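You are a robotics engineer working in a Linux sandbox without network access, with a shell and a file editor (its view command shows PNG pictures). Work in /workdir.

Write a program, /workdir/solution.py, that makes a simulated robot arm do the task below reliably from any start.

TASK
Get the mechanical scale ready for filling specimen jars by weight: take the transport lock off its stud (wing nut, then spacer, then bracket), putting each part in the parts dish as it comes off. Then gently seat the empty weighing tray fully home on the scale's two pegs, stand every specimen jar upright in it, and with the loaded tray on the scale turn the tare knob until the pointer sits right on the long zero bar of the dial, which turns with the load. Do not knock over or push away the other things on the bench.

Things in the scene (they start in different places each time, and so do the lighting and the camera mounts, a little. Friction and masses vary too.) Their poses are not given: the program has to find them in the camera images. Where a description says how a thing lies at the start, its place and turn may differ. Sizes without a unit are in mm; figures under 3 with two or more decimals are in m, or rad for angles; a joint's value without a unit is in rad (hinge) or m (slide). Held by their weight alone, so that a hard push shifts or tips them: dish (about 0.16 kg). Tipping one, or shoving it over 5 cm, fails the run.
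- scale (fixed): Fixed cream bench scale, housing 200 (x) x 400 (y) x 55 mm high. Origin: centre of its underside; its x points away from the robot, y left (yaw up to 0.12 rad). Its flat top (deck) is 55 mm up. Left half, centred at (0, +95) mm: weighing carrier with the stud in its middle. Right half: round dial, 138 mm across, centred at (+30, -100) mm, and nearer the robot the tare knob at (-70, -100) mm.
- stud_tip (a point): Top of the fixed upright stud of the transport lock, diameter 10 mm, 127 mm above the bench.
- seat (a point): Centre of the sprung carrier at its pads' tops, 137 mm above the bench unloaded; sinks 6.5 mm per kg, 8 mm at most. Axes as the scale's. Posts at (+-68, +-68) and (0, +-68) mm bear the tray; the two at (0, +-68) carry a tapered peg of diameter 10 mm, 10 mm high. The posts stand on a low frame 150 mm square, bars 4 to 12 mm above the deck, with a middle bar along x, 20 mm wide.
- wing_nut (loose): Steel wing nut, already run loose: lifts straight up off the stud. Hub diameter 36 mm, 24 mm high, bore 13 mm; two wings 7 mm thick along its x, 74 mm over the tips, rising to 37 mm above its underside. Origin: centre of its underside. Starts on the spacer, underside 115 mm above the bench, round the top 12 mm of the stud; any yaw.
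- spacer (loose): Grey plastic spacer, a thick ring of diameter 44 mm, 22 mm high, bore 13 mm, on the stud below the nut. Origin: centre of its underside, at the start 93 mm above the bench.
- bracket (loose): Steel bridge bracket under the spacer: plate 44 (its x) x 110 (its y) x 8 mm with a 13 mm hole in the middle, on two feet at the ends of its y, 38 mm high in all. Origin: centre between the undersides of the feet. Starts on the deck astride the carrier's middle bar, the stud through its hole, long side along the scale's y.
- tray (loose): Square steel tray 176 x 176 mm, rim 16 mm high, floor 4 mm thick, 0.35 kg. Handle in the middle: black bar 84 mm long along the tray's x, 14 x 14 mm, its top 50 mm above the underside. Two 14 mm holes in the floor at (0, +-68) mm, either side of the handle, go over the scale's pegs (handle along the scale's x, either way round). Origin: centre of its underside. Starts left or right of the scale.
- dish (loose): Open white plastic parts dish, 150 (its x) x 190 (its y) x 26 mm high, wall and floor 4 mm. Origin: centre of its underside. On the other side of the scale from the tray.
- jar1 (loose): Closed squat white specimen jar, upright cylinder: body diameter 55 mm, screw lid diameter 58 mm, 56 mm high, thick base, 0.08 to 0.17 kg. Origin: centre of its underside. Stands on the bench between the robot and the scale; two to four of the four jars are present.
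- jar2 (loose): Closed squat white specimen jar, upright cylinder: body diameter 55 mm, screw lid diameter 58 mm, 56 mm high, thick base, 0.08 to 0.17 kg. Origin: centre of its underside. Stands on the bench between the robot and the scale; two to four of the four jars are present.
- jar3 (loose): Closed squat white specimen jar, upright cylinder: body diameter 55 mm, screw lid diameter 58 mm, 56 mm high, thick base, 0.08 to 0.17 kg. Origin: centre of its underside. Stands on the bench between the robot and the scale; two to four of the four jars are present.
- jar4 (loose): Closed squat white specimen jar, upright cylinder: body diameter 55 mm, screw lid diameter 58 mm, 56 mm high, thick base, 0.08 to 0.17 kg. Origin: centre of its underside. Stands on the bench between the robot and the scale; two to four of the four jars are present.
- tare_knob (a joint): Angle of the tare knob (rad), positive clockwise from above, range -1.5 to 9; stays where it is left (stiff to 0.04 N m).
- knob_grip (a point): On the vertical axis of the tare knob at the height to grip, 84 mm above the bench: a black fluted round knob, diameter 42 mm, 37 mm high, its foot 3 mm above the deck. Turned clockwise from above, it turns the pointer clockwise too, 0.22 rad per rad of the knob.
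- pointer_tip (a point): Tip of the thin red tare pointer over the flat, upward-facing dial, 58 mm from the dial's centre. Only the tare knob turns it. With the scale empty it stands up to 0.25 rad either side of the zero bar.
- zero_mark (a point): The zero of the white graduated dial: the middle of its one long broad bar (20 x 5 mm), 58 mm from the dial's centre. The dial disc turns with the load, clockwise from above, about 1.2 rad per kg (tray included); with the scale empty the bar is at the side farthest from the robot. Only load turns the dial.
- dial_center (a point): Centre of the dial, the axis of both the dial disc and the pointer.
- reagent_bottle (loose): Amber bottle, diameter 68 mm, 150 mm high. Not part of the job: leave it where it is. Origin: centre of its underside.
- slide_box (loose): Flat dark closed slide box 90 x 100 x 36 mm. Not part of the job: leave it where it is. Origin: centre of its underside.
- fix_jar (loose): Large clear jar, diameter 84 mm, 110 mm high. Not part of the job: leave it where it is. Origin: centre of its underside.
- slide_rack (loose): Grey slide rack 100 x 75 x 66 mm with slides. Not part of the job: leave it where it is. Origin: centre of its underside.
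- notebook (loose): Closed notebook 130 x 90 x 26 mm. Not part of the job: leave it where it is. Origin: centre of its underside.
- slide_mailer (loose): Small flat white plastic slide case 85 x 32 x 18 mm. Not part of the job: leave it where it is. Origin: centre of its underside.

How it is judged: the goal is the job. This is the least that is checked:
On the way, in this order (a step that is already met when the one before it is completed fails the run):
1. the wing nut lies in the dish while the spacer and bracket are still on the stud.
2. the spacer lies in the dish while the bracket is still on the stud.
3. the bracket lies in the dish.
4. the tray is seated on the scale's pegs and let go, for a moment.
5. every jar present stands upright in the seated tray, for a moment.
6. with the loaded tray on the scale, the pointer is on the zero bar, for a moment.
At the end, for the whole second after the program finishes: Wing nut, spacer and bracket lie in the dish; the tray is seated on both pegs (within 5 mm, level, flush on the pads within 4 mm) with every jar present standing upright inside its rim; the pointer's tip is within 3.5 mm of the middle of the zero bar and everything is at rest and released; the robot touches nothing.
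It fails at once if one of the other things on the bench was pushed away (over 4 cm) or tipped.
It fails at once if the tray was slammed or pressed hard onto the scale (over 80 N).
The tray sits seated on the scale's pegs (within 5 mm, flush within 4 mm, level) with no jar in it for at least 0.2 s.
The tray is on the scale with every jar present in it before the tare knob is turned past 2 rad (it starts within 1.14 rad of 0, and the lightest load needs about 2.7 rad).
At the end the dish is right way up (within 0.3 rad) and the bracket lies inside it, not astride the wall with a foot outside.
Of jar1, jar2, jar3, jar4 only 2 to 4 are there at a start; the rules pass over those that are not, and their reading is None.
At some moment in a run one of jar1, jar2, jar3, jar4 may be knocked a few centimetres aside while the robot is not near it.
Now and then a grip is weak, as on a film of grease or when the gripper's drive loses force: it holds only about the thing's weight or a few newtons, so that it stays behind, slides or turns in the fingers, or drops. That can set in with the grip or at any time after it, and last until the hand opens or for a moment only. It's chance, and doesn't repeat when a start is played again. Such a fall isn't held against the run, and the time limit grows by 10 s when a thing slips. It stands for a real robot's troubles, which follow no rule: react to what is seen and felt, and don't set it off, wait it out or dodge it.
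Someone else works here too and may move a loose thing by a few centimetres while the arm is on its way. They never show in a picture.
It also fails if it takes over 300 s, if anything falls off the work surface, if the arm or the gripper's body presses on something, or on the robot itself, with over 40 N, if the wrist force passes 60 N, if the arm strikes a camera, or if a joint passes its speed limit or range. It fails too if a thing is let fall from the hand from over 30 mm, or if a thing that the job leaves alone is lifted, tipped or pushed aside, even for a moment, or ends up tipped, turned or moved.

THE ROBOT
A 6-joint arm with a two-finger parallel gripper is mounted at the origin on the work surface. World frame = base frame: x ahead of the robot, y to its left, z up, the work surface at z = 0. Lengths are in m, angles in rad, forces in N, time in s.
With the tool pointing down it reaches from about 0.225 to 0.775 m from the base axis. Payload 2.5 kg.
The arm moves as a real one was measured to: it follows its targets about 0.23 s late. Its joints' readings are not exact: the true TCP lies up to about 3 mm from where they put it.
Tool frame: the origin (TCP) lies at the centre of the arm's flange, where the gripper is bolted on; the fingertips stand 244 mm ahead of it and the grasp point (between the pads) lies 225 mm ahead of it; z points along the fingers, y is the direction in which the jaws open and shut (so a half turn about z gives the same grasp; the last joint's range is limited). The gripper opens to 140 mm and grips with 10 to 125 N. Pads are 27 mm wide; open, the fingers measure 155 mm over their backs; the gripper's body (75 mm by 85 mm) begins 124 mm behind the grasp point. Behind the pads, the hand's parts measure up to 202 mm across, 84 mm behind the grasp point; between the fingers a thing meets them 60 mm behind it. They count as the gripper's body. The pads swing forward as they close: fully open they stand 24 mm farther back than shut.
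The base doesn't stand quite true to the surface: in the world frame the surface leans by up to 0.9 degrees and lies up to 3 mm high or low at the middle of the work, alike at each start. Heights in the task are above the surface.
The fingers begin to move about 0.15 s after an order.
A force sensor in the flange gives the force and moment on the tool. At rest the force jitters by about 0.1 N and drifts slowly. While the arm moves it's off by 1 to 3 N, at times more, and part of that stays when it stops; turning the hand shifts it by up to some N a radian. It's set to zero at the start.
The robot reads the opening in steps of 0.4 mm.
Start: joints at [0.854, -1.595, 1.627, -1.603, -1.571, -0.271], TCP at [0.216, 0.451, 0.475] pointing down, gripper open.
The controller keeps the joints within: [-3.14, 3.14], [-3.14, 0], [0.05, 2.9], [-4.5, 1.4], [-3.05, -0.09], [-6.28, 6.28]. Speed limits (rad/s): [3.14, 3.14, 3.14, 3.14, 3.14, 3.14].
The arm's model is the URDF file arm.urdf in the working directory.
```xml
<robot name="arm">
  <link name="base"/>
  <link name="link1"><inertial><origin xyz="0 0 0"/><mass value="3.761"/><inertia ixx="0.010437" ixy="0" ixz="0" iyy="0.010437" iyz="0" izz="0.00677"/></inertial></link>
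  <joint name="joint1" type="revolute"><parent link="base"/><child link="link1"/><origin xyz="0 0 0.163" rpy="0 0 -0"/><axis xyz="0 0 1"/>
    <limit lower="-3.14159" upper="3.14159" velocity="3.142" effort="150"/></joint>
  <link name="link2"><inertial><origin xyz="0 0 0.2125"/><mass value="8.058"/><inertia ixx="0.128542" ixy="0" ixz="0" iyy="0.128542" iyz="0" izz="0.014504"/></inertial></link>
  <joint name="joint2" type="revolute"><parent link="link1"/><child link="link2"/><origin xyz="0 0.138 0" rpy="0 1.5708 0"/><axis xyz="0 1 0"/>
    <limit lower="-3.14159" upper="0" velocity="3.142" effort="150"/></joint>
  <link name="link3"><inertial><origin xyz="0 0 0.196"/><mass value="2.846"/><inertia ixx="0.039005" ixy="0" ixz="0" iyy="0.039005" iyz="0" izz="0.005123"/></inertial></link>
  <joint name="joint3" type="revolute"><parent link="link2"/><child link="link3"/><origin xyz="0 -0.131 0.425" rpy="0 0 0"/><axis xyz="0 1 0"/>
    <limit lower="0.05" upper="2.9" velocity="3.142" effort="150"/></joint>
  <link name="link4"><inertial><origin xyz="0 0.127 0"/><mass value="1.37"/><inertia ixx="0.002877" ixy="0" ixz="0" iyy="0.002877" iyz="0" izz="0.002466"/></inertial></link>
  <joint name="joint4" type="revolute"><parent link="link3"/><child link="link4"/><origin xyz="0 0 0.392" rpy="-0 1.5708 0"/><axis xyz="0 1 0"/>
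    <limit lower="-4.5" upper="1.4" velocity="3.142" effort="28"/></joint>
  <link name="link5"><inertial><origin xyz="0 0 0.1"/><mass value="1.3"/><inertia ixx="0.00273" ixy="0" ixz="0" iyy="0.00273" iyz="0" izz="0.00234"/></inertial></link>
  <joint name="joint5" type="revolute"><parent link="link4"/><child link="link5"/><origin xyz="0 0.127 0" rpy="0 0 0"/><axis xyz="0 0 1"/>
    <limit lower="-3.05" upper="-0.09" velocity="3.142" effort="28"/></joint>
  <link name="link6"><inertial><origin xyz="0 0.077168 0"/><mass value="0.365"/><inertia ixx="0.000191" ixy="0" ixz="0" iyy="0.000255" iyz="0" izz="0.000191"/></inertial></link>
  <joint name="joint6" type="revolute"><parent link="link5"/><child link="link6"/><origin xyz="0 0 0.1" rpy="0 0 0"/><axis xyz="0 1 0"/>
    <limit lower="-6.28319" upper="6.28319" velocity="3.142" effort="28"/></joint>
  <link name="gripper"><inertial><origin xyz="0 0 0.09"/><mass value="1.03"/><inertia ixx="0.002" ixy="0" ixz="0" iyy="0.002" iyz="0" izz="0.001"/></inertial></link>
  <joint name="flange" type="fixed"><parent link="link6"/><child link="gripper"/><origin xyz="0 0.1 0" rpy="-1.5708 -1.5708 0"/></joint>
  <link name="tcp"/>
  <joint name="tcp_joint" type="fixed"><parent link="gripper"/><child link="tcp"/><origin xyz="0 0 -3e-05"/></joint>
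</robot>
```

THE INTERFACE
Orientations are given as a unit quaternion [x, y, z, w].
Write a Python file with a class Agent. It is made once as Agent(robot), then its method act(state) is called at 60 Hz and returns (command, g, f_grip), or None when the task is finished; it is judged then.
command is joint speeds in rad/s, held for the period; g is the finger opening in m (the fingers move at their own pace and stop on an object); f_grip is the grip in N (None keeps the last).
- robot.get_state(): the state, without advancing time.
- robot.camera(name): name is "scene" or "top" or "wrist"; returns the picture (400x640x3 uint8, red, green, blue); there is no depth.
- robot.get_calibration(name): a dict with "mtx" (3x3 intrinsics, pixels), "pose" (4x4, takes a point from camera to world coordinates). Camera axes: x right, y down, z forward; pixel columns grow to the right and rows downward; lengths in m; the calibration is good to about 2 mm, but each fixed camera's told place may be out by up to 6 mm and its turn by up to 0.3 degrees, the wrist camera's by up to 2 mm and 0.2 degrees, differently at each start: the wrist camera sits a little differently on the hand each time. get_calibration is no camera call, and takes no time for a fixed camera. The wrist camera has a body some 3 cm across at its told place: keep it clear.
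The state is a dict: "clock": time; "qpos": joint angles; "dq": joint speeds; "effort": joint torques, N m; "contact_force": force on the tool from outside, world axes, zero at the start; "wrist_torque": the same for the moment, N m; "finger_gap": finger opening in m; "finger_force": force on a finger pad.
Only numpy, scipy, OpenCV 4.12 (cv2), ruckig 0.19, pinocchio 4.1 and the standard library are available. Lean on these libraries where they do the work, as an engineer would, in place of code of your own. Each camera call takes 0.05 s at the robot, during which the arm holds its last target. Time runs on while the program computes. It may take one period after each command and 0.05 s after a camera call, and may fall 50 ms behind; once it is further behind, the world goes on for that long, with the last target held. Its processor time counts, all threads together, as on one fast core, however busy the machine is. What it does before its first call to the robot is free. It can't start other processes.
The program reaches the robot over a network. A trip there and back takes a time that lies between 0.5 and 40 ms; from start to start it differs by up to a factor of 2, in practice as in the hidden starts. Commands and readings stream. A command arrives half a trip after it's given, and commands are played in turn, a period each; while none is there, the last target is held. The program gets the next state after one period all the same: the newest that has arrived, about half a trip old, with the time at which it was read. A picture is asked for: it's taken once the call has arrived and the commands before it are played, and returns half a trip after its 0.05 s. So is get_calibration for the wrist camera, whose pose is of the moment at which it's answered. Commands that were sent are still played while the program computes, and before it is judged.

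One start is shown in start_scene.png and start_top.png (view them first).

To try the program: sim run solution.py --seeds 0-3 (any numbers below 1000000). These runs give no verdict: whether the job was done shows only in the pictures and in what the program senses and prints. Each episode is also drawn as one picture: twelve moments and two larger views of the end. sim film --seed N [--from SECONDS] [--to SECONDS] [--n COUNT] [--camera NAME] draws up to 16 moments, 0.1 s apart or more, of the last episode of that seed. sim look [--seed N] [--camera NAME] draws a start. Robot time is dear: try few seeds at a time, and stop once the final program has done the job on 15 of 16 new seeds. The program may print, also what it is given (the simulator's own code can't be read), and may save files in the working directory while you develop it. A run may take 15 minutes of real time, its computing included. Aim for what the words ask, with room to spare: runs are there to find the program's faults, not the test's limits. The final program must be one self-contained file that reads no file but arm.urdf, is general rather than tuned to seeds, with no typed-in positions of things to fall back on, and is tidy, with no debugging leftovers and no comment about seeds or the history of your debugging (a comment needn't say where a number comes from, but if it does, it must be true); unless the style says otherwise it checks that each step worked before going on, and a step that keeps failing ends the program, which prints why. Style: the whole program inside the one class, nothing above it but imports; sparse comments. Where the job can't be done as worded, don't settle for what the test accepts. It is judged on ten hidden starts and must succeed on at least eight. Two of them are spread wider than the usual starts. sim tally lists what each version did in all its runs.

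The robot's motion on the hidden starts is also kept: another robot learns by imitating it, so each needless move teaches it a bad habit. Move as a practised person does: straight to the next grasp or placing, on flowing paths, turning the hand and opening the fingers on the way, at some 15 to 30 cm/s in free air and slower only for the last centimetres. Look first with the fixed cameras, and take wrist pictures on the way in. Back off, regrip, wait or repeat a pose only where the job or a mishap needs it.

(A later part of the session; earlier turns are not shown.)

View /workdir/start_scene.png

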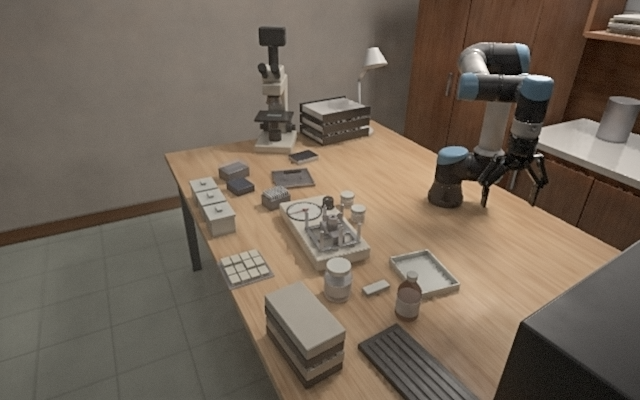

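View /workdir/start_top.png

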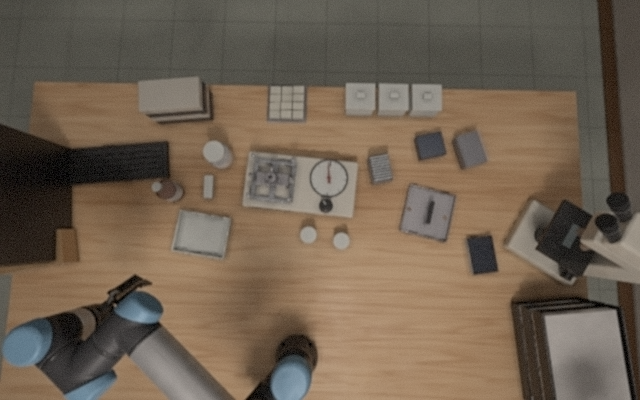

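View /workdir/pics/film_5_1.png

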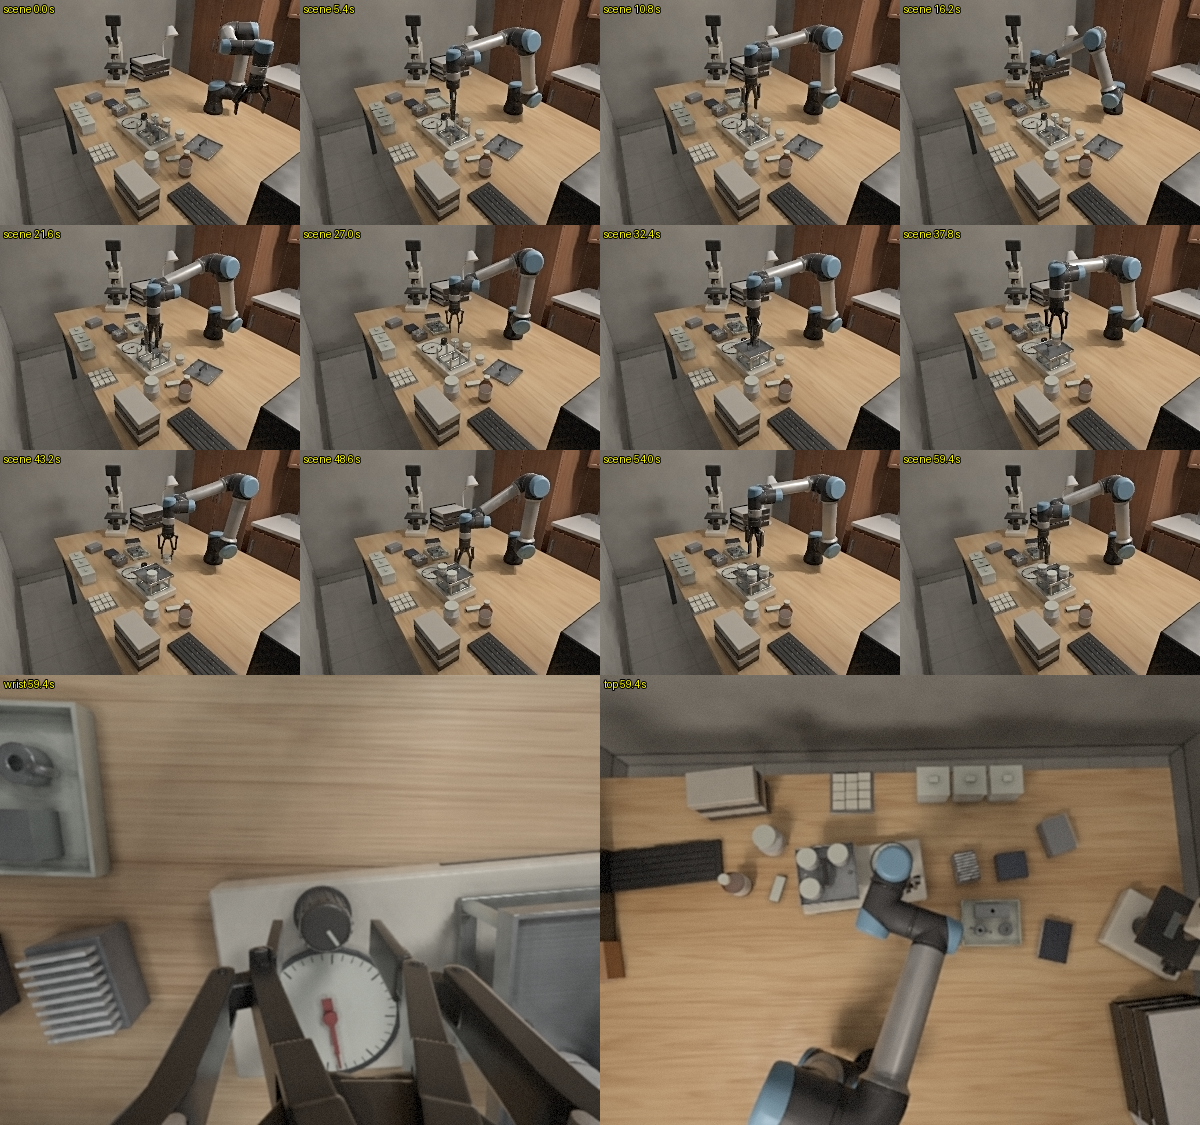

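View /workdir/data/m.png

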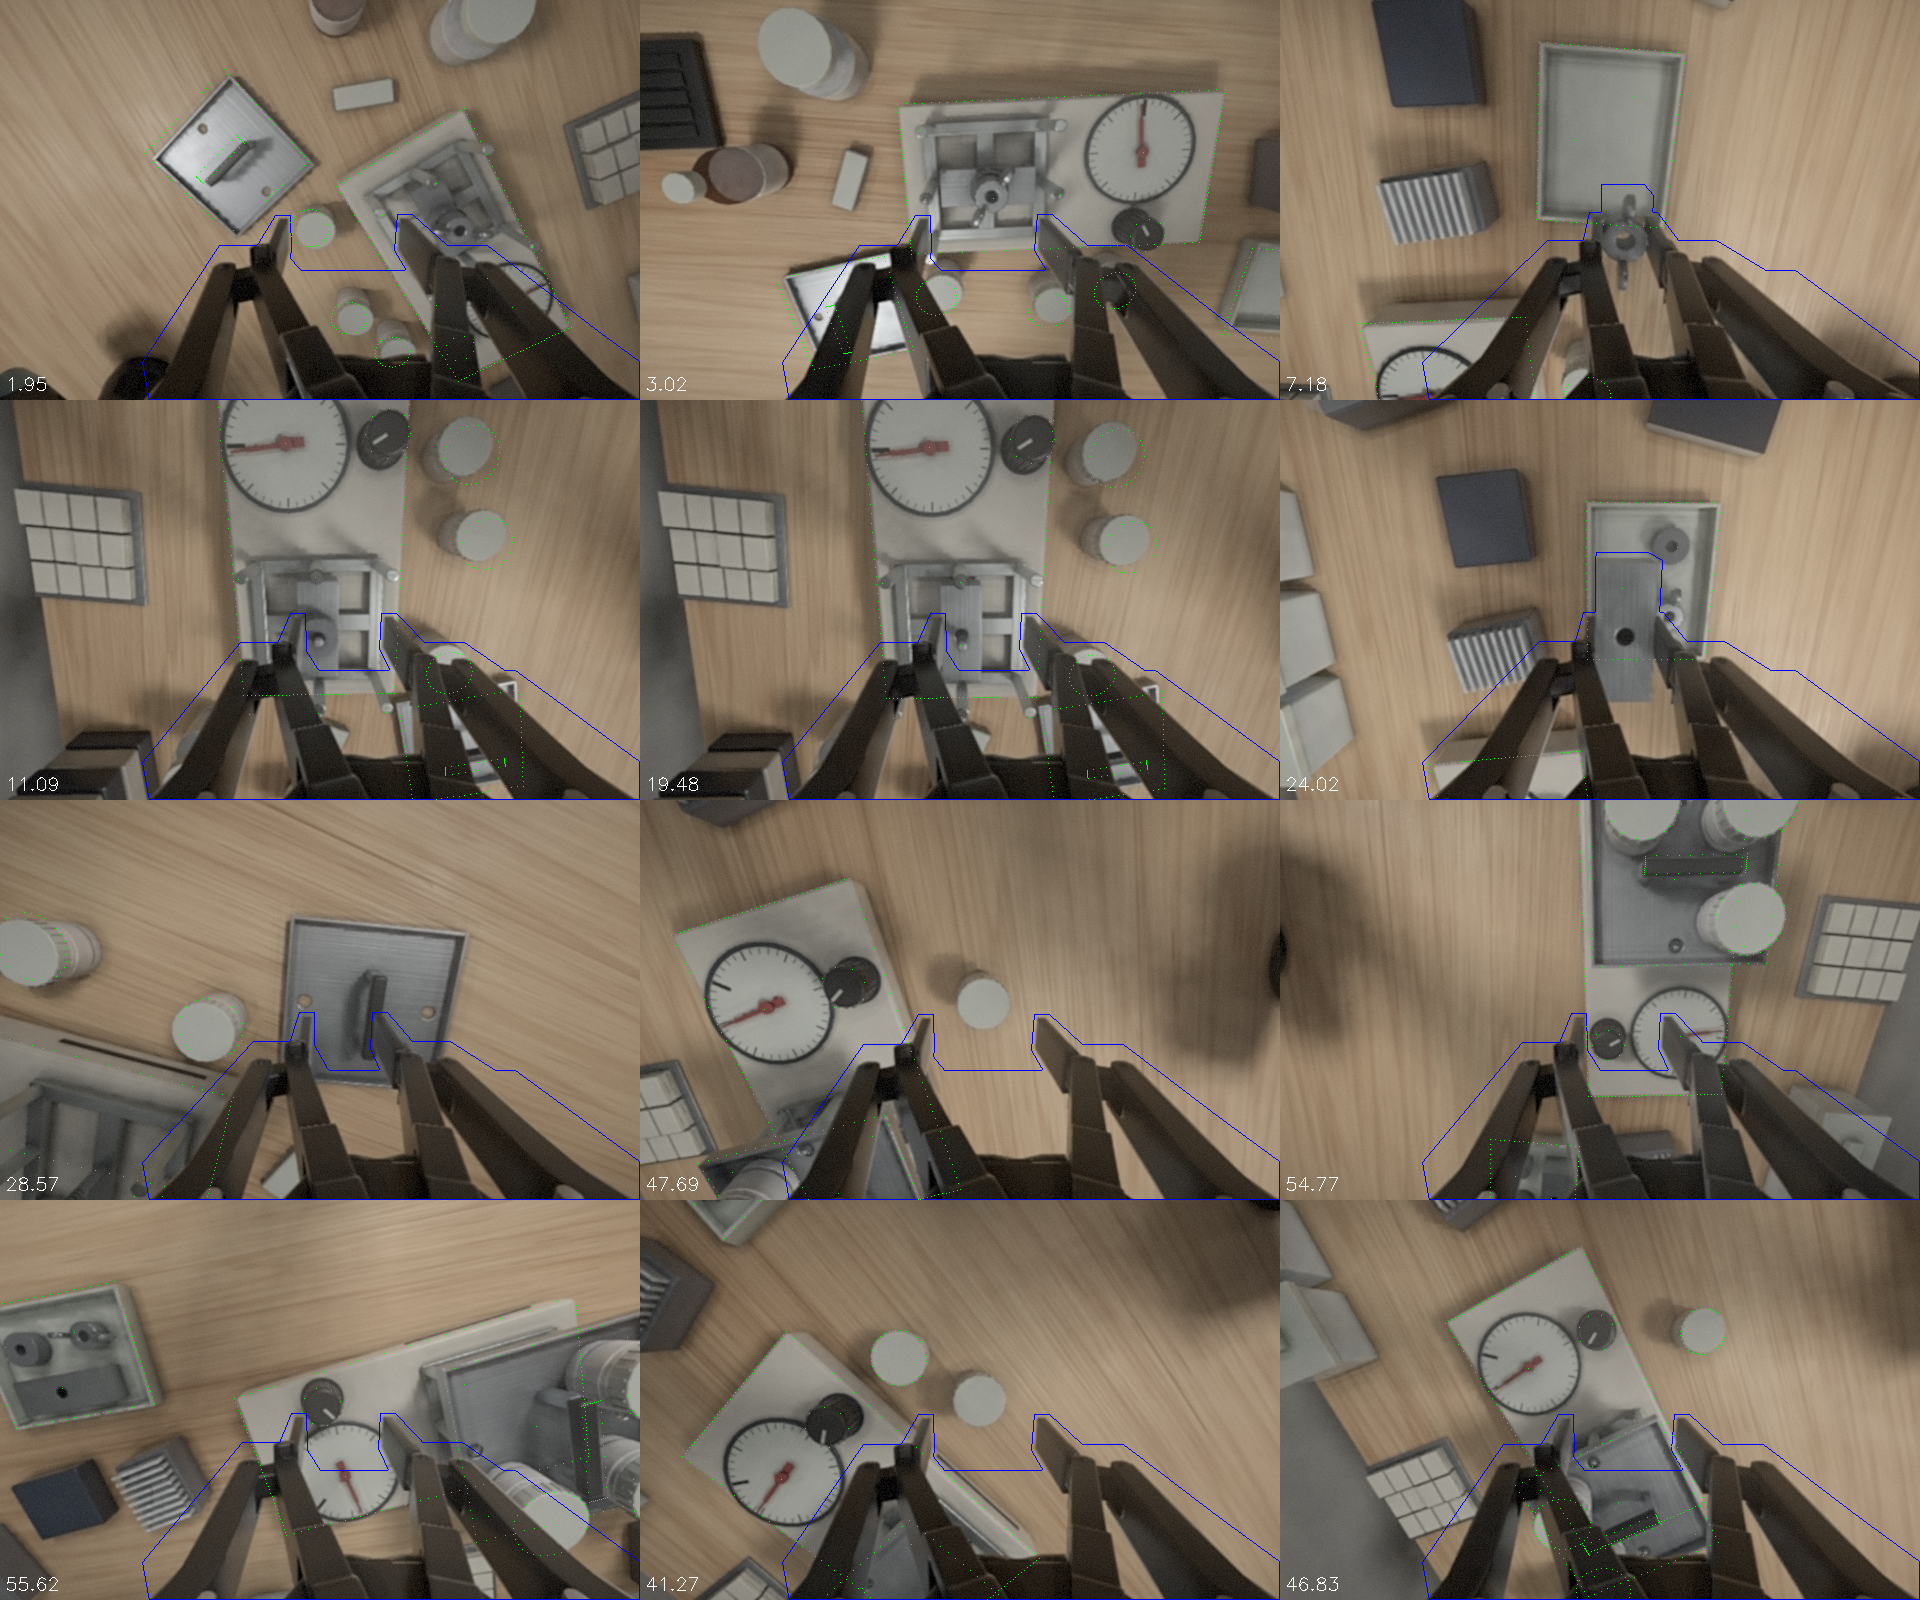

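```bash
cd /workdir; python3 - <<'E'
s=open('dev/geo2.py').read()
s=s.replace("rect(g[5],g[6],.055,24)","rect(g[5],g[6],x[43],24)").replace("g[4],.139,16","g[4],x[44],16").replace("g[7],.095,24","g[7],x[45],24").replace(".174,0,.029]",".174,0,.029,.052,.139,.095]")
s=s.replace("x[23:25]*100]","x[20:25]*1e5,[(x[2]+.0005)*1e5]]").replace("27.24,-4.49","27.24,-.5").replace("61.73","58").replace("62.63","59").replace("(33,43)","(33,46)")
s=s.replace("C={i:chans(P[i]['im'])","C={i:(np.maximum(chans(P[i]['im'])[0],0),chans(P[i]['im'])[1])")
open('dev/geo3.py','w').write(s)
E
python3 dev/geo3.py
cat > dev/t_time.py <<'E'
from off import *
L,P,C,T=load(sys.argv[1]);ts=np.array([l[0]['clock'] for l in L])
for p in P[2:]:
    a,v=replay(p,C);st=p['st'];vel=((a.flange(st['qpos']+.01*st['dq'])-a.flange(st['qpos']))@a.mount)[:3,3]*100
    a.scale=P[-1]['attrs']['scale'].copy()
    if a.see_scale(v) and a.see_scale(v):print(st['clock'],round(ts[ts>st['clock']].min(initial=999)-st['clock'],3),vel*1e3,round(st['dq'][0]-st['dq'][5],2),a.scale*1e3)
E
python3 dev/t_time.py 1
```

```text
0.3030890332135977
0.29148013041791265
0.26831361938774867
0.2657382331894999
[627.25  27.17  -0.5  110.33 -13.5   -5.65]
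[ 63.79  57.33  68.83  58.35   6.6  199.17 400.19  20.14]
[ 0.91 -1.5  -0.26  0.92 -0.56  7.93]
[-0. -0. -0. -0.  0.]
[378.1  311.13  -5.6  307.21]
[ 469.26 -391.06    3.51   -6.97]
[439.74   4.28  -3.03 477.45 -86.72  -1.38 449.35 168.87  -4.24  28.66  50.61 137.89  92.05]
(2, 5) 40 0.64 | (3, 5) 39 0.94 | (3, 7) 9 0.46 | (3, 9) 13 0.19 | (4, 0) 48 0.09 | (4, 1) 29 0.2 | (4, 2) 16 0.48 | (4, 3) 70 0.2 | (4, 4) 12 0.21 | (4, 5) 12 0.9 | (4, 6) 9 0.19 | (5, 0) 48 0.2 | (5, 1) 29 0.1 | (5, 2) 10 0.77 | (5, 3) 69 0.24 | (5, 4) 12 0.34 | (5, 5) 7 1.89 | (5, 6) 8 0.15 | (6, 3) 39 0.34 | (6, 5) 38 0.81 | (6, 9) 13 0.21 | (7, 0) 37 0.23 | (7, 1) 20 0.16 | (7, 3) 68 0.25 | (7, 4) 13 0.27 | (7, 5) 20 0.93 | (7, 6) 5 0.45 | (7, 7) 14 0.34 | (7, 8) 13 0.36 | (7, 9) 14 0.14 | (8, 0) 27 0.16 | (8, 1) 13 0.17 | (8, 2) 8 0.27 | (8, 3) 33 0.25 | (8, 5) 11 0.25 | (8, 7) 13 0.28 | (8, 9) 9 0.25 | (9, 0) 32 0.21 | (9, 1) 19 0.37 | (9, 3) 41 0.25 | (9, 8) 9 0.27 | (10, 0) 48 0.15 | (10, 1) 48 0.25 | (10, 2) 16 0.11 | (10, 3) 74 0.42 | (10, 5) 16 0.91 | (10, 6) 7 0.26 | (10, 9) 6 0.46 | (11, 0) 48 0.2 | (11, 1) 48 0.33 | (11, 2) 16 0.11 | (11, 3) 85 0.3 | (11, 4) 10 0.15 | (11, 5) 35 0.41 | (11, 6) 25 0.25 | (11, 9) 13 0.1 | (12, 0) 19 0.2 | (12, 1) 5 0.45 | (12, 2) 11 0.24 | (12, 3) 25 0.33 | (12, 4) 13 0.54 | (12, 5) 48 0.57 | (12, 6) 22 0.36 | (12, 7) 14 0.31 | (12, 8) 14 0.21 | (12, 9) 13 0.26 | (13, 0) 9 0.7 | (13, 3) 19 0.2 | (13, 4) 13 0.52 | (13, 5) 38 0.38 | (13, 8) 14 0.21 | (13, 9) 13 0.39 | (19, 0) 10 1.37 | (19, 6) 39 0.19 | (19, 8) 13 0.26 | (23, 6) 37 0.14 | 1.95 0.067 [ 217.9 -176.8    0. ] -0.0 [627.9  27.2  -3.6 120.5   0. ]
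3.0167 0.067 [  84.4 -150.1 -193.7] -1.29 [627.2  28.   -4.6 115.3   0. ]
6.7167 0.067 [-148.9 -287.9    0.2] -0.65 [624.4  27.4  -3.6 117.3   0. ]
10.65 0.075 [ 90.7 264.2  -0.1] 0.06 [627.7  30.8  -4.5 114.9   0. ]
11.0917 0.067 [ 84.8 212.6  -0.1] 0.06 [627.8  28.4  -4.8 114.7   0. ]
19.0583 0.067 [ 86.1 268.4  -0.5] 0.06 [626.9  28.4  -4.8 115.1   0. ]
19.475 0.075 [ 55.6 217.5  -0.6] 0.04 [628.3  30.1  -5.1 115.6   0. ]
33.9667 0.067 [-237.3   72.3   10.2] 0.0 [628.5  28.7  -2.4 112.8   0. ]
34.3667 0.075 [-210.9   35.2  -25.1] 0.0 [630.   28.2  -3.6 111.2   0. ]
40.4083 0.067 [-227.2 -152.1    0.8] -0.0 [628.6  28.6  -3.6 112.4   0. ]
41.275 0.067 [  -4.7   -4.4 -218.9] 0.0 [627.1  29.2  -3.2 111.1   0. ]
46.825 0.067 [-248.6 -180.7    0.5] -0.48 [627.3  28.3  -3.7 113.9   0. ]
47.6917 0.067 [ -22.    30.4 -218.7] 0.22 [627.   29.   -3.9 114.2   0. ]
54.775 0.075 [-133.6 -128.4    0.2] 1.68 [626.2  26.7  -4.7 118.    0. ]
```

```bash
cd /workdir; python3 - <<'E'
s=open('solution.py').read()
def rep(a,b,n=1):
    global s
    assert s.count(a)>=1,a
    s=s.replace(a,b)
def cut(a,b,new):
    global s
    i=s.index(a);j=s.index(b,i);s=s[:i]+new+s[j:]
rep("(x, y, z, yaw, pitch) in","(x, y, z, yaw, pitch, roll) in")
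cut("    LEAN =","    LEAD =","    BENCH = (-0.0135, -0.0056, -0.004)  # its roll, pitch and height at the base, measured by sight and touch\n")
rep("pin.SE3(pin.rpy.rpyToMatrix(*self.LEAN, 0.0), np.zeros(3))","pin.SE3(pin.rpy.rpyToMatrix(*self.BENCH[:2], 0.0), np.array([0, 0, self.BENCH[2]]))")
rep("0.137, 0.0615","0.137, 0.058")
rep("flange[:3, 2], yaw, 0.0]","flange[:3, 2], yaw, 0.0, 0.0]")
rep("np.zeros(5)","np.zeros(6)")
rep("self.SPIN, 0.8])","self.SPIN, 0.8, 0.8])")
rep("[0, 1, 3, 4]","[0, 1, 3, 4, 5]")
rep("5.0, 2.5]), np.array([7.0, 7.0, 9.0, 35.0, 18.0])","5.0, 2.0, 2.0]), np.array([7.0, 7.0, 9.0, 35.0, 14.0, 14.0])")
rep("pin.rpy.rpyToMatrix(np.pi, pose[4], pose[3])","self.turn(pose) * [1, -1, -1]")
rep("np.array([*spot, z])), yaw, 0.0]","np.array([*spot, z])), yaw, 0.0, 0.0]")
cut("    @staticmethod\n    def placed","    @staticmethod\n    def circle",'''    @staticmethod
    def turn(pose):
        return pin.rpy.rpyToMatrix(pose[5], pose[4], pose[3])

    def placed(self, pose, points):
        return points @ self.turn(pose).T + pose[:3]

    def local(self, pose, points):
        return (points - pose[:3]) @ self.turn(pose)

    def within(self, pose, points, half_x, half_y):
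        return (np.abs(self.local(pose, points)[..., :2]) < [half_x, half_y]).all(axis=-1)

    @staticmethod
    def apart(a, b):
        return np.hypot(a[0] - b[0], a[1] - b[1])

''')
cut("    @staticmethod\n    def within(points","    def see_scale","")
rep("self.within(points, pose,","self.within(pose, points,")
rep("(view.pose[:3, 3] - pose[:3]) @ pin.rpy.rpyToMatrix(0.0, pose[4], pose[3]) - points","self.local(pose, view.pose[:3, 3]) - points")
rep("(view.pose[:3, 3] - nut[:3]) @ pin.rpy.rpyToMatrix(0.0, 0.0, yaw)","self.local(nut, view.pose[:3, 3])")
rep("0.0, yaw, 0.0])\n        return best","0.0, yaw, 0.0, 0.0])\n        return best")
rep("slack=(0.03, 0.03, 0.002, 0.2, 0)","slack=(0.03, 0.03, 0.001, 0.2)")
rep("pose, slack = guess.copy(), np.array(slack)","pose, slack = guess.copy(), np.pad(slack, (0, 6 - len(slack)))")
rep("0.001, 0, 0))","0.001))");rep("0.003, 0, 0))","0.003))")
rep("near = self.pose[3] if near is None else near","near = np.clip(self.pose[3], -3.3, 3.3) if near is None else near")
rep("flange[0, 0]), period=2 * np.pi)","flange[0, 0]), self.pose[3], 2 * np.pi)")
rep('''[(0.017, half - 0.002, half + 0.032, tip - 0.064), (0.021, 0.003, 0.066, 0.085)]]''','''[(0.013, half - 0.002, half + 0.030, tip - 0.066), (0.014, 0.004, 0.058, 0.085)]]''')
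rep("[[(0.04, 0.0, 0.04, 0.1), (0.04, 0.0, 0.04, 0.06)]]","[[(0.022, 0.0, 0.03, 0.085), (0.04, 0.0, 0.03, 0.04)]]")
cut("        self.scale = self.tray = self.dish = None","    def act(",'''        self.scale = self.tray = self.dish = self.clutter = self.first_view = None
        self.jars, self.filled, self.on_stud = [], [], list(self.LOCK)
        self.jar_count, self.pointer, self.bar = 0, 0.0, None
        self.job = self.work()

''')
rep("        self.forces = deque(maxlen=20)\n","        self.next_opening, self.last_held = self.opening, None\n        self.forces = deque(maxlen=20)\n")
rep('''        try:
            if self.load and state["finger_gap"] < 0.003:
                self.job.throw(self.Mishap("it slipped out of the fingers"))''','''        if self.load and state["finger_gap"] > self.load.width - 0.003:
            self.last_held = np.r_[self.hand() - [0, 0, self.load.hang], self.pose[3], 0.0, 0.0]
        try:
            if self.load and state["finger_gap"] < 0.003:
                self.load = None
                self.job.throw(self.Lost("it slipped out of the fingers"))''')
rep('''    class GiveUp''','''    class Lost(Mishap):
        """The thing carried has left the fingers."""

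    class GiveUp''')
cut("    def work(self)","    # Moves",'''    def work(self):
        self.survey()
        self.calibrate_wrist()
        for part in self.LOCK:
            yield from self.attempt(f"moving the {part.name} to the dish", self.stow, part)
        yield from self.attempt("seating the tray", self.seat_tray)
        for _ in range(2 * self.jar_count):
            if len(self.filled) < self.jar_count:
                yield from self.attempt("loading a jar", self.load_jar)
        if len(self.filled) < self.jar_count:
            raise self.GiveUp("the jars do not stay upright in the tray")
        yield from self.attempt("taring", self.tare)
        self.goal[2], self.vmax[2] = self.headroom(self.pose) + 0.03, self.CLIMB
        yield from self.arrive()
        print("Done: lock in the dish, tray seated and loaded, pointer on zero.")

    def attempt(self, what, step, *args):
        """Run a step until it works, telling it of the mishap that ended its last try."""
        mishap = None
        for _ in range(self.TRIES):
            try:
                return (yield from step(*args, mishap))
            except self.Mishap as why:
                print(f"Mishap while {what}: {why}")
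                mishap, self.goal = why, self.pose + 0.2 * self.vel
        yield from self.arrive()
        raise self.GiveUp(f"{what} failed {self.TRIES} times")

    def fell_at(self, mishap, place, radius, height):
        return (isinstance(mishap, self.Lost) and self.apart(self.last_held, place) < radius
                and self.last_held[2] < place[2] + height)

    def stow(self, part, mishap):
        if self.fell_at(mishap, self.at(self.dish, part.spot, 0.0, 0.0), 0.005, 0.03):
            return
        if self.fell_at(mishap, self.at(self.scale, self.STUD, self.STUD_TOP, 0.0), 0.003, 0.02):
            self.on_stud.insert(0, part)
        if part in self.on_stud:
            yield from self.take_off_stud(part)
        else:
            view = yield from self.overview()
            self.see_dish(view)
            if not self.load and not (yield from self.retrieve(part, view)):
                return
        turn = self.nearest_turn(self.dish[3] + np.pi / 2) - self.dish[3]
        yield from self.reach(lambda: self.at(self.dish, part.spot, 0.0035 + self.load.hang, self.dish[3] + turn),
                              lambda: self.see_dish(self.picture("wrist")))
        yield from self.release(0.010)
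        if self.hand()[2] > self.dish[2] + part.height + 0.02:
            raise self.Mishap("it came to rest above the dish's floor")

    def take_off_stud(self, part):
        is_nut = part is self.LOCK[0]
        yaw = self.pose[3] if is_nut else self.nearest_turn(self.scale[3] + np.pi / 2)
        before = self.scale

        def look():
            nonlocal yaw
            view = self.picture("wrist")
            if not is_nut:
                self.see_scale(view, trust=0.4)
                return True
            found = self.see_scale(view)
            yaw = self.nearest_turn(self.wing_yaw(view), yaw)
            self.read_dial(view)
            return found

        yield from self.reach(lambda: self.at(self.scale, self.STUD, part.base + part.hang, yaw), look, part.opening)
        if is_nut:
            self.shift_top_view(self.scale[:2] - before[:2])
        gap = yield from self.close(20.0)
        if gap < 0.015:
            self.on_stud.remove(part)
            self.last_held = self.pose.copy()
        yield from self.hold(abs(gap - part.width) < 0.006, part.hang, part.radius)
        self.on_stud.remove(part)
        yield from self.rise(self.pose[2] + self.STUD_TOP - part.base - part.bore, 0.12)

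    def retrieve(self, part, view):
        """Pick a fallen part up from wherever it lies; False if it fell into its place."""
        blob = self.find_stray(view, min(part.height, part.width))
        middle = blob.mean(axis=0)
        if self.within(self.dish, blob, 0.075, 0.095).mean() > 0.97:
            if part is self.LOCK[2] or self.apart(self.local(self.dish, middle), part.spot) < 0.015:
                return False
        place = np.r_[middle[:2], self.support(middle) + 0.005, 0.0, 0.0, 0.0]
        lengths, axes = np.linalg.eigh(np.cov(blob[:, :2].T))
        axis = np.arctan2(axes[1, 1], axes[0, 1]) if lengths[1] > 1.5 * lengths[0] else None
        place[3], opening = self.roomy_grasp(place, self.pose[3], part.width + np.array([0.04, 0.02]), axis=axis)
        yield from self.reach(lambda: place, opening=opening, feel=0.012)
        gap = yield from self.close(30.0)
        yield from self.hold(gap > 0.004, self.pose[2] - place[2] + 0.005, part.radius)
        return True

    def seat_tray(self, mishap):
        seat = self.at(self.scale, self.STUD, self.SEAT - 0.0023, self.scale[3])
        hang = 0.022
        if self.fell_at(mishap, seat, 0.05, 0.1):
            self.tray = np.r_[self.last_held[:2], seat[2:]]
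            yield from self.wait(0.3)
            if self.tray_is_home(seat):
                return
        elif self.fell_at(mishap, self.tray, 0.02, 0.06):
            self.tray[:2] = self.last_held[:2]
        elif mishap and self.apart(self.tray, seat) > 0.05:
            view = yield from self.overview()
            if isinstance(mishap, self.Lost):
                self.tray = np.r_[self.last_held[:2], self.support(self.last_held[:3]), self.last_held[3:]]
            self.see_tray(view, span=0.14)
        yaw = self.nearest_turn(self.tray[3])

        def handle():
            grip = self.at(self.tray, (0, 0), hang, self.nearest_turn(self.tray[3], yaw))
            grip[4:] = np.clip(self.tray[4:], -0.5, 0.5) * np.cos(grip[3] - self.tray[3])
            return grip

        yield from self.reach(handle, lambda: self.see_tray(self.picture("wrist"), askew=bool(mishap)), 0.05)
        gap = yield from self.close(50.0)
        yield from self.hold(abs(gap - 0.014) < 0.006, hang, self.TRAY_R)
        yaw = self.nearest_turn(seat[3])
        yield from self.reach(lambda: self.at(seat, (0, 0), hang - 0.0005, yaw), creep=0.006)
        yield from self.release(0.03)
        if not self.tray_is_home(seat):
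            raise self.Mishap("it is not fully home on the pegs")

    def load_jar(self, mishap):
        hang = 0.028
        spot = self.free_spot()
        if self.fell_at(mishap, self.at(self.tray, spot, 0.0, 0.0), 0.01, 0.04):
            yield from self.reach(lambda: self.at(self.tray, spot, 0.09, self.goal[3]), opening=0.08)
            if self.jar_stands(spot):
                return self.filled.append(spot)
        if isinstance(mishap, self.Lost) and self.last_held[2] < 0.05:
            self.jars.append(self.last_held * [1, 1, 0, 0, 0, 0])
        elif mishap:
            view = yield from self.overview()
            self.recount_jars(view)
            if len(self.filled) >= self.jar_count:
                return
            if not self.jars:
                yield from self.right_jar(view)
            spot = self.free_spot()

        index = int(np.argmin([self.apart(jar, self.pose) - 10 * jar[2] for jar in self.jars]))
        moves_left = 2 * (self.jar_count - len(self.filled))
        yaw = self.winding_yaw(moves_left + 1)

        def aim():
            nonlocal yaw
            jar = self.jars[index]
            yaw, self.next_opening = self.roomy_grasp(self.at(jar, (0, 0), hang, 0.0), yaw, (0.082, 0.068), jar)
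            return self.at(jar, (0, 0), hang, yaw)

        yield from self.reach(aim, lambda: self.see_jars(self.picture("wrist"), index))
        gap = yield from self.close(20.0)
        yield from self.hold(abs(gap - 2 * self.JAR_R) < 0.006, hang, self.JAR_R)
        del self.jars[index]

        place = self.at(self.tray, spot, 0.003 + hang - 0.0008 * len(self.filled), 0.0)
        place[3], _ = self.roomy_grasp(place, self.winding_yaw(moves_left), (0.070,))
        yield from self.reach(lambda: place)
        yield from self.release(0.013)
        if not self.jar_stands(spot):
            raise self.Mishap("it does not stand in the tray")
        self.filled.append(spot)

    def free_spot(self):
        return next(spot for spot in self.JAR_SPOTS if spot not in self.filled)

    def right_jar(self, view):
        raise self.GiveUp("a jar lies on its side")
        yield

    def tare(self, mishap):
        yaw = self.pose[3]

        def aim():
            nonlocal yaw
            yaw = self.knob_yaw(yaw)
            return self.at(self.scale, self.KNOB, 0.072, yaw)

        def look():
            view = self.picture("wrist")
            self.see_scale(view, trust=0.6)
            self.read_dial(view)
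            return True

        yield from self.reach(aim, look, 0.062)
        gap = yield from self.close(15.0)
        yield from self.hold(abs(gap - 0.042) < 0.006, 0.0, 0.0)
        end = self.pose[3] - self.owed()
        lowest, highest = np.clip([end - 1.0, end + 1.0], self.q[0] - 6.2, self.q[0] + 6.2)
        self.goal[3] = np.clip(end, lowest, highest)
        while abs(self.goal[3] - self.pose[3]) > 0.8:
            yield
        for at_rest in (False, True, True):
            view = self.picture("wrist")
            if self.read_dial(view):
                if at_rest and abs(self.owed()) < 0.06:
                    break
                self.goal[3] = np.clip(view.yaw - self.owed(), lowest, highest)
            yield from self.arrive()
        self.pointer -= 0.22 * self.owed()
        yield from self.release(0.02)
        if not self.read_dial(self.picture("wrist")) or abs(self.owed()) > 0.12:
            raise self.Mishap("the pointer is not seen on the zero bar")

    def owed(self):
        """Clockwise turn of the knob still needed; until the bar is seen, that for jars of middling weight."""
        bar = -1.2 * (0.35 + 0.125 * self.jar_count) if self.bar is None else self.bar
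        return (self.pointer - bar) / 0.22

    def knob_yaw(self, near):
        """Nearest grip on the knob from which one sweep ends with the camera facing the dial."""
        base = self.joints(self.at(self.scale, self.KNOB, 0.1, self.pose[3]))[0]
        ends = self.scale[3] + np.add.outer(2 * np.pi * np.arange(-1, 2), np.linspace(-1.6, 0.7, 47)).ravel()
        starts = ends[np.abs(ends - base) < 5.6] + self.owed()
        starts = starts[np.abs(starts - base) < 6.1]
        return starts[np.argmin(np.abs(starts - near))]

    def winding_yaw(self, moves):
        """Spread winding the wrist up for the knob over the moves that are left."""
        return self.pose[3] + (self.knob_yaw(self.pose[3]) - self.pose[3]) / moves

''')
cut("    def reach(self","    def head_for",'''    def reach(self, aim, look=None, opening=None, creep=0.0, feel=0.0):
        """Arc over whatever is in the way and come down on aim(), which look() refines en route."""
        self.next_opening = opening or self.opening
        target = aim()
        self.vmax[2] = self.CLIMB
        cruise = self.goal[2] = max(self.headroom(target) + 0.02, self.pose[2], target[2])
        while self.pose[2] < self.headroom(target, slope=0.6):
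            self.goal[2] = max(cruise, self.headroom(target) + 0.005)
            yield
        looks, misses = (2 if look else 0), 0
        while True:
            self.opening = self.next_opening
            self.head_for(target)
            left = self.apart(target, self.pose) + 0.06 * np.abs(target[3:] - self.pose[3:]).max()
            floor = max(self.headroom(target) + 0.008, target[2])
            self.goal[2] = floor if left < 0.02 + 1.2 * (cruise - floor) else max(cruise, floor)
            if self.load or self.fingers_set():
                if looks == 0 and left < 0.004:
                    return (yield from self.lower(target[2], creep, feel))
                if looks == 2 and left < 0.11:
                    look()
                    looks, target = 1, aim()
                elif looks == 1 and left < 0.012 and self.pose[2] < floor + 0.04:
                    found, before = look(), target
                    target = aim()
                    if found and self.apart(target, before) < 0.01:
                        looks = 0
                    elif (misses := misses + 1) > 2:
                        raise self.Mishap("the wrist camera does not find what it is after")
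                    elif not found:
                        yield from self.wait(0.15)
            yield

    def fingers_set(self):
        stalled = len(self.gaps) == self.gaps.maxlen and np.ptp(self.gaps, axis=0).max() < 0.001
        return stalled or abs(self.state["finger_gap"] - self.opening) < 0.004

    def overview(self):
        """Draw back to where the top camera sees the whole bench."""
        yield from self.reach(lambda: np.r_[self.home[:3], np.clip(self.goal[3], -3.3, 3.3), 0.0, 0.0])
        yield from self.wait(0.15)
        return self.picture("top")

''')
rep("        self.forces = deque(maxlen=20)\n","        self.forces, self.gaps = deque(maxlen=20), deque(maxlen=40)\n")
rep('''        self.forces.append(state["contact_force"])\n''','''        self.forces.append(state["contact_force"])\n        self.gaps.append((state["finger_gap"], self.opening))\n''')
rep("np.linalg.norm(target[:2] - self.goal[:2]) > 0.02","self.apart(target, self.goal) > 0.02")
cut("    def lower(self","    def rise(",'''    def lower(self, z, creep, feel):
        """Descend to z, stopping on contact; empty fingers may only meet something within feel of z."""
        self.goal[2] = z
        free = np.median(self.forces, axis=0)[2]
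        lag, gain, slowest = (6, 3.2, 0.025) if self.load or feel else (3, 4.0, 0.06)
        while lag:
            self.vmax[2] = np.clip(gain * (self.pose[2] - z - creep - feel), slowest, self.CLIMB)
            if self.state["contact_force"][2] - free > 8.0:
                self.pose[2] = self.goal[2] = self.hand()[2]
                self.vel[2] = self.acc[2] = 0.0
                if not self.load and self.pose[2] > z + feel:
                    raise self.Mishap("the fingers met something on the way down")
                return (yield from self.wait(0.1))
            lag -= self.pose[2] - z < 0.0005
            yield

''')
cut("    def grasp(self","    def release(",'''    def close(self, force):
        self.opening, self.grip = 0.0, force
        yield from self.wait(0.3)
        for _ in range(90):
            if np.ptp(np.array(self.gaps)[-5:, 0]) < 0.0005:
                break
            yield
        return self.state["finger_gap"]

    def hold(self, gripped, hang, radius):
        gap = self.state["finger_gap"]
        if not gripped:
            yield from self.release(0.02)
            raise self.Mishap(f"the fingers closed to {gap * 1000:.0f} mm")
        self.load = SimpleNamespace(width=gap, hang=hang, radius=radius)

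''')
rep("        if self.tray is not None:\n            groups","        if not (self.load and self.load.radius == self.TRAY_R):\n            groups")
rep("(self.load.hang, self.load.radius) if self.load","(self.load.hang + 0.008, self.load.radius) if self.load")
rep("max(initial=0.005)","max(initial=0.03)")
rep("max([0.127]","max([self.STUD_TOP]")
rep("DECK, SEAT, DIAL_FACE = 0.055,","DECK, STUD_TOP, SEAT, DIAL_FACE = 0.055, 0.127,")
rep("JAR_R, JAR_H = 0.029, 0.056","JAR_R, JAR_H, TRAY_R = 0.029, 0.056, 0.125")
rep("# base: underside on the stud; hang: underside to fingertips; spot: place in the dish","# base: its underside when on the stud; bore, hang: from there up to its hole and to the fingertips")
rep("hang=0.004, opening=0.086","bore=0.0, hang=0.004, opening=0.086");rep("hang=0.004, opening=0.064","bore=0.0, hang=0.004, opening=0.064");rep("hang=0.022, opening","bore=0.03, hang=0.022, opening")
rep("openings, without=None):","openings, without=None, axis=None):")
rep("        yaws = yaws[np.abs(yaws) < 4.5]\n","        yaws = yaws[np.abs(yaws) < 4.8]\n        if axis is not None:\n            yaws = yaws[np.abs(np.sin(yaws - axis)) < 0.15]\n")
rep("for pose, x, y in boxes if pose is not None],\n                      axis=0)","for pose, x, y in boxes], axis=0)")
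rep('''        middle, span = (0.5, 0.0), (0.3, 0.62)
        score, self.scale = self.find_box(view, (0.2, 0.4, self.DECK), middle, (0.3, 0.3), np.arange(-0.3, 0.31, 0.05))''','''        score, self.scale = self.find_box(view, (0.2, 0.4, self.DECK), *self.WORK_AREA, np.arange(-0.3, 0.31, 0.05))''')
rep("self.jars = self.find_jars(view, middle, span)[:4]\n","self.jars = self.find_jars(view, *self.WORK_AREA, 0.0)[:4]\n        self.jar_count = len(self.jars)\n")
rep("    TRIES = 4\n","    TRIES = 5\n    WORK_AREA = ((0.48, 0.0), (0.3, 0.62))  # middle and half sizes\n")
cut("    def see_scale","        def likeness",'''    def shift_top_view(self, shift):
        """Bring the top camera, and all it has found, into line with the wrist camera."""
        self.top_pose[:2, 3] += shift
        for thing in (self.tray, self.dish, self.clutter, *self.jars):
            thing[..., :2] += shift

    def support(self, point):
        """Height of whatever a thing at this place would rest on."""
        carrier = self.at(self.scale, self.STUD, 0.0, self.scale[3])
        tops = ((self.tray, 0.088, 0.088, 0.004), (self.dish, 0.075, 0.095, 0.004),
                (carrier, 0.075, 0.075, self.DECK + 0.012), (self.scale, 0.1, 0.2, self.DECK + 0.003))
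        return max([0.0] + [pose[2] + top for pose, x, y, top in tops if self.within(pose, point, x, y)])

    def find_stray(self, view, height):
        """Points on what has newly appeared near where the hand last held something."""
        best, merit = None, 0.0
        for level in {0.0, self.DECK, round(self.tray[2], 2)}:
            grid = self.grid(self.last_held, (0.35, 0.35), level + 0.6 * height, 0.003)
            views = (self.first_view, view)
            was_thing, is_thing = (self.sample(each, each.thing, grid) > 0 for each in views)
            before, now = (np.log(self.sample(each, each.light, grid) + 10) for each in views)
            change = np.clip(128 + 100 * (now - before), 0, 255).astype(np.uint8)
            new = is_thing & (~was_thing | (cv2.absdiff(change, cv2.medianBlur(change, 51)) > 12))
            new &= self.sample(view, self.accounted_for(view), grid) < 0.5
            new = cv2.morphologyEx(new.astype(np.uint8), cv2.MORPH_CLOSE, np.ones((2, 2)), anchor=(0, 0))
            new = np.roll(new, 1, axis=(0, 1))
            count, labels = cv2.connectedComponents(cv2.morphologyEx(new, cv2.MORPH_OPEN, np.ones((3, 3))))
            for blob in (grid[labels == label] for label in range(1, count)):
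                middle = blob.mean(axis=0)
                score = min(len(blob), 200) / (0.1 + self.apart(middle, self.last_held))
                if 50 < len(blob) < 900 and abs(self.support(middle) - level) < 0.02 and score > merit:
                    best, merit = blob, score
        if best is None or not 0.23 < np.linalg.norm(best.mean(axis=0)[:2]) < 0.77:
            raise self.GiveUp("a fallen thing is not to be found within reach")
        return best

    def accounted_for(self, view):
        """Mask of the places where a change since the first picture is no surprise."""
        gone = [part for part in self.LOCK if part not in self.on_stud]
        solids = [(self.scale, self.STUD, 0.025, 0.093, 0.14), (self.home, (0, 0), 0.11, 0.0, 0.3)]
        solids += [(self.dish, part.spot, part.radius, 0.0, part.height)
                   for part in (gone if self.tray[2] > self.DECK else gone[:-1])]
        solids += [(jar, (0, 0), 0.033, 0.0, self.JAR_H) for jar in self.jars]
        solids += [(self.tray, spot, 0.033, 0.0, 0.06) for spot in self.filled]
        mask = np.zeros_like(view.seen)
        for pose, centre, radius, *heights in solids:
            self.paint(view, mask, self.placed(pose, np.vstack([self.circle(centre, radius, z)[0] for z in heights])), 1)
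        return mask

    def see_scale(self, view, trust=1.0):
        outlines = [(*self.rectangle(0.1992, 0.4, 0.051, 24), view.warmth, 1, "far"),
                    (*self.circle(self.DIAL, 0.0638, self.DIAL_FACE), view.light, -1, "flat"),
                    (*self.circle(self.DIAL, 0.0688, self.DIAL_FACE + 0.001), view.light, 1, "far"),
                    (*self.circle(self.KNOB, 0.0202, 0.0925, 24), view.light, 1, "far")]
        if self.LOCK[0] in self.on_stud:
            outlines.append((*self.circle(self.STUD, 0.0065, 0.1385, 12), view.light, 1, "flat"))
        if not self.on_stud:
            uncovered = outlines[0][0][:, 1] < -0.02
            outlines[0] = (outlines[0][0][uncovered], outlines[0][1][uncovered], *outlines[0][2:])
        pose = self.fit(view, self.scale, outlines, reaches=(10, 4, 2.5) if trust == 1 else (5, 2.5))
        if pose is None or (trust < 1 and self.apart(pose, self.scale) > 0.006):
            return False
        self.scale = self.scale + trust * (pose - self.scale)
        return True

    def see_box(self, view, guess, size, span=0.08, slack=(0.03, 0.03, 0.001, 0.2)):
        yaws = guess[3] + np.linspace(-0.75, 0.75, 19)
        _, found = self.find_box(view, (*size[:2], guess[2] + 0.7 * size[2]), guess, (span, span), yaws)
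        guess = np.r_[found[:2], guess[2], found[3], guess[4:]]
        return self.fit(view, guess, [(*self.rectangle(*size), view.warmth, 1, "solid")], slack=slack)

    def see_dish(self, view):
        pose = self.see_box(view, self.dish * [1, 1, 0, 1, 1, 1], (0.15, 0.19, 0.026))
        if pose is not None:
            self.dish = pose
        return pose is not None

    def tray_is_home(self, seat):
        view = self.picture("wrist")
        guess = self.tray if self.apart(self.tray, seat) < 0.05 and not self.opening else seat
        outlines = [(*self.rectangle(0.176, 0.176, 0.016), view.warmth, 1, "solid"),
                    (*self.rectangle(0.170, 0.170, 0.016), view.light, 1, "far")]
        pose = self.fit(view, guess, outlines, slack=(0.02, 0.02, 0.01, 0.1, 0.02, 0.02))
        home = pose is not None and self.apart(pose, seat) < 0.004 and abs(pose[2] - seat[2]) < 0.0035
        self.tray = guess if pose is None else np.r_[pose[:2], seat[2:]] if home else pose
        return home

    def see_tray(self, view, span=0.08, askew=False):
        slack = (0.03, 0.03, 0.02, 0.2, 0.1, 0.1) if askew else (0.03, 0.03, 0.001, 0.2)
        pose = self.see_box(view, self.tray, (0.176, 0.176, 0.016), span, slack)
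        if pose is None:
            return False

''')
rep("options = [pose, pose + [0, 0, 0, np.pi / 2, 0]]","options = [pose, np.r_[pose[:3], pose[3] + np.pi / 2, -pose[5], pose[4]]]")
cut("    def see_jars","    def wing_yaw",'''    def see_jars(self, view, index):
        """Update the jars round the one sought; True if that one is seen."""
        sought = self.jars[index]
        found = self.find_jars(view, sought, (0.13, 0.13), self.support(sought[:3]))
        if not found:
            return False
        apart = cdist(np.array(self.jars)[:, :3], np.array(found)[:, :3])
        pairs = {i: j for i, j in zip(*linear_sum_assignment(np.sqrt(np.minimum(apart, 0.11)))) if apart[i, j] < 0.1}
        for i, j in pairs.items():
            self.jars[i] = found[j]
        return index in pairs

    def jar_stands(self, spot):
        view = self.picture("wrist")
        place = self.at(self.tray, spot, 0.003 - 0.0008 * len(self.filled), 0.0)
        jar = self.fit_lid(view, place, (14, 5, 3))
        return jar is not None and self.apart(jar, place) < 0.012

    def recount_jars(self, view):
        in_tray = self.find_jars(view, self.tray, (0.07, 0.07), self.tray[2] + 0.002)
        self.jars = [jar for level in (0.0, self.DECK) for jar in self.find_jars(view, *self.WORK_AREA, level)]
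        self.filled = []
        for jar in in_tray:
            spot = min(self.JAR_SPOTS, key=lambda spot: self.apart(spot, self.local(self.tray, jar[:3])))
            if len(in_tray) >= self.jar_count or self.apart(spot, self.local(self.tray, jar[:3])) < 0.016:
                self.filled.append(spot)
            else:
                self.jars.append(jar)

    def find_jars(self, view, centre, span, level):
        """Jars standing upright at about this level, the clearest first."""
        grid = self.grid(centre, np.add(span, 0.035), level + self.JAR_H, 0.0025)
        score = self.roundness(view, grid, self.JAR_R) * (self.paleness(view, grid, self.JAR_R) > 0.8)
        peaks = (score > 0.5) & (score == cv2.dilate(score, np.ones((21, 21))))
        points = [point for point in grid[peaks][np.argsort(-score[peaks])] if abs(self.support(point) - level) < 0.02]
        jars = [self.fit_lid(view, np.r_[point[:2], self.support(point), 0, 0, 0], (3,)) for point in points]
        return [jar for jar in jars if jar is not None]

    def fit_lid(self, view, guess, reaches):
        darker_outside = -1 if guess[2] < 0.002 else 0
        lid = (*self.circle((0, 0), 0.0287, self.JAR_H, 40), view.blue, darker_outside, "flat")
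        return self.fit(view, guess, [lid], reaches, slack=(0.01, 0.01, 0.0007))

''')
rep('''        self.pointer = pointer
        radii''','''        self.pointer = pointer
        if len(self.filled) < self.jar_count:
            return False
        radii''')
rep('''        if bar is not None and abs(bar - pointer) > 0.08:
            self.bar = bar
        return True''','''        if bar is not None and (self.bar is None or abs(bar - pointer) > 0.08):
            self.bar = bar
        return self.bar is not None''')
rep("anticlockwise from the scale's x.","anticlockwise from the scale's x; True if both are known.")
rep('''            view.pose = self.bench.inverse().homogeneous @ self.calibration[name]["pose"]''','''            view.pose = self.top_pose''')
rep('''        self.scale = self.tray = self.dish''','''        self.top_pose = self.bench.inverse().homogeneous @ self.calibration["top"]["pose"]
        self.scale = self.tray = self.dish''')
cut("        solids = [np.array(solid) @","    @staticmethod\n    def project",'''        for solid in solids:
            self.paint(view, view.seen, np.array(solid) @ flange[:3, :3].T + flange[:3, 3], 0)

    def paint(self, view, mask, points, value):
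        cv2.fillConvexPoly(mask, cv2.convexHull(self.project(view, points).round().astype(np.int32)), value)

''')
rep('''            new = cv2.morphologyEx(new.astype(np.uint8), cv2.MORPH_CLOSE, np.ones((2, 2)), anchor=(0, 0))
            new = np.roll(new, 1, axis=(0, 1))
''','''            new = cv2.morphologyEx(new.astype(np.uint8), cv2.MORPH_CLOSE, np.ones((3, 3)))
''')
open('solution.py','w').write(s)
r=open('dev/rec_tail.py').read()
r=r.replace("('grasp','release','lower','rise')","('close','lower','rise','arrive')").replace("pointer seated","pointer jar_count last_held top_pose").replace("pose=v.pose,","pose=v.pose.copy(),")
r=r.replace("r*1e3 if isinstance(r,np.ndarray) else r)","(f'{len(r)} {r.mean(0)*1e3}' if r.ndim>1 else r*1e3) if isinstance(r,np.ndarray) else f'{r} {s.lastfit}')")
r=r.replace("    def hook(","    def fit(s,*a,**k):\n        r=super().fit(*a,**k);s.lastfit=None if r is None else r*1e3;return r\n    def hook(")
open('dev/rec_tail.py','w').write(r)
E
dev/go.sh 3
```

```text
seed 3: stopped at 2.13 s: the program stopped with an error, or used up its computing time (2.13 s, 0.26 s of it while the program computed)
  peaks (forces smoothed over 0.04 s; joint_speed as a share of its limit): {'wrist_N': 1.52, 'joint_speed': 0.19}; upsets: ['dish was moved 25 mm at 0.8 s']
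  printed:
    Traceback (most recent call last):
      File "/workdir/dev/rec.py", line 997, in act
        r=super().act(st)
      File "/workdir/dev/rec.py", line 92, in act
        next(self.job)
        ~~~~^^^^^^^^^^
      File "/workdir/dev/rec.py", line 111, in work
        yield from self.attempt(f"moving the {part.name} to the dish", self.stow, part)
      File "/workdir/dev/rec.py", line 128, in attempt
        return (yield from step(*args, mishap))
                ^^^^^^^^^^^^^^^^^^^^^^^^^^^^^^
      File "/workdir/dev/rec.py", line 145, in stow
        yield from self.take_off_stud(part)
      File "/workdir/dev/rec.py", line 174, in take_off_stud
        yield from self.reach(lambda: self.at(self.scale, self.STUD, part.base + part.hang, yaw), look, part.opening)
      File "/workdir/dev/rec.py", line 353, in reach
        look()
        ~~~~^^
      File "/workdir/dev/rec.py", line 171, in look
        self.read_dial(view)
        ~~~~~~~~~~~~~~^^^^^^
      File "/workdir/dev/rec.py", line 1004, in g
        t=time.process_time();r=getattr(Base,n)(s,*a,**k);s.say(n,f(s,r),f'{(time.process_time()-t)*1e3:.0f}ms');return r
                                                                  ~^^^^^
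      File "/workdir/dev/rec.py", line 1007, in <lambda>
        _w('see_jars',lambda s,r:f'{r} '+' '.join(str(j[:3]*1e3) for j in s.jars));_w('wing_yaw',lambda s,r:r);_w('read_dial',lambda s,r:f'{r} {s.pointer:.3f} {s.bar:.3f}');_w('calibrate_wrist',lambda s,r:s.mount[:3,3]*1e3)
                                                                                                                                                               ^^^^^^^^^^^
    TypeError: unsupported format string passed to NoneType.__format__
seed 3 drawn, picture: /workdir/pics/film_6_3.png
0.00 see_scale True [610.8 -20.    0.2  21.    0.    0. ] yaw 1.13 8ms
0.00 see_tray True [ 543.5 -355.7    0.1 1612.2   -0.     0. ] 16ms
0.00 see_dish True [ 391.3  459.2    0.  -101.4    0.     0. ] 20ms
0.00 calibrate_wrist [ 81.5 -20.   20.5] 16ms
2.08 see_scale True [610.7 -14.2   0.5  27.3   0.    0. ] yaw 1.13 4ms
2.08 wing_yaw 0.6981317007977318 16ms
```

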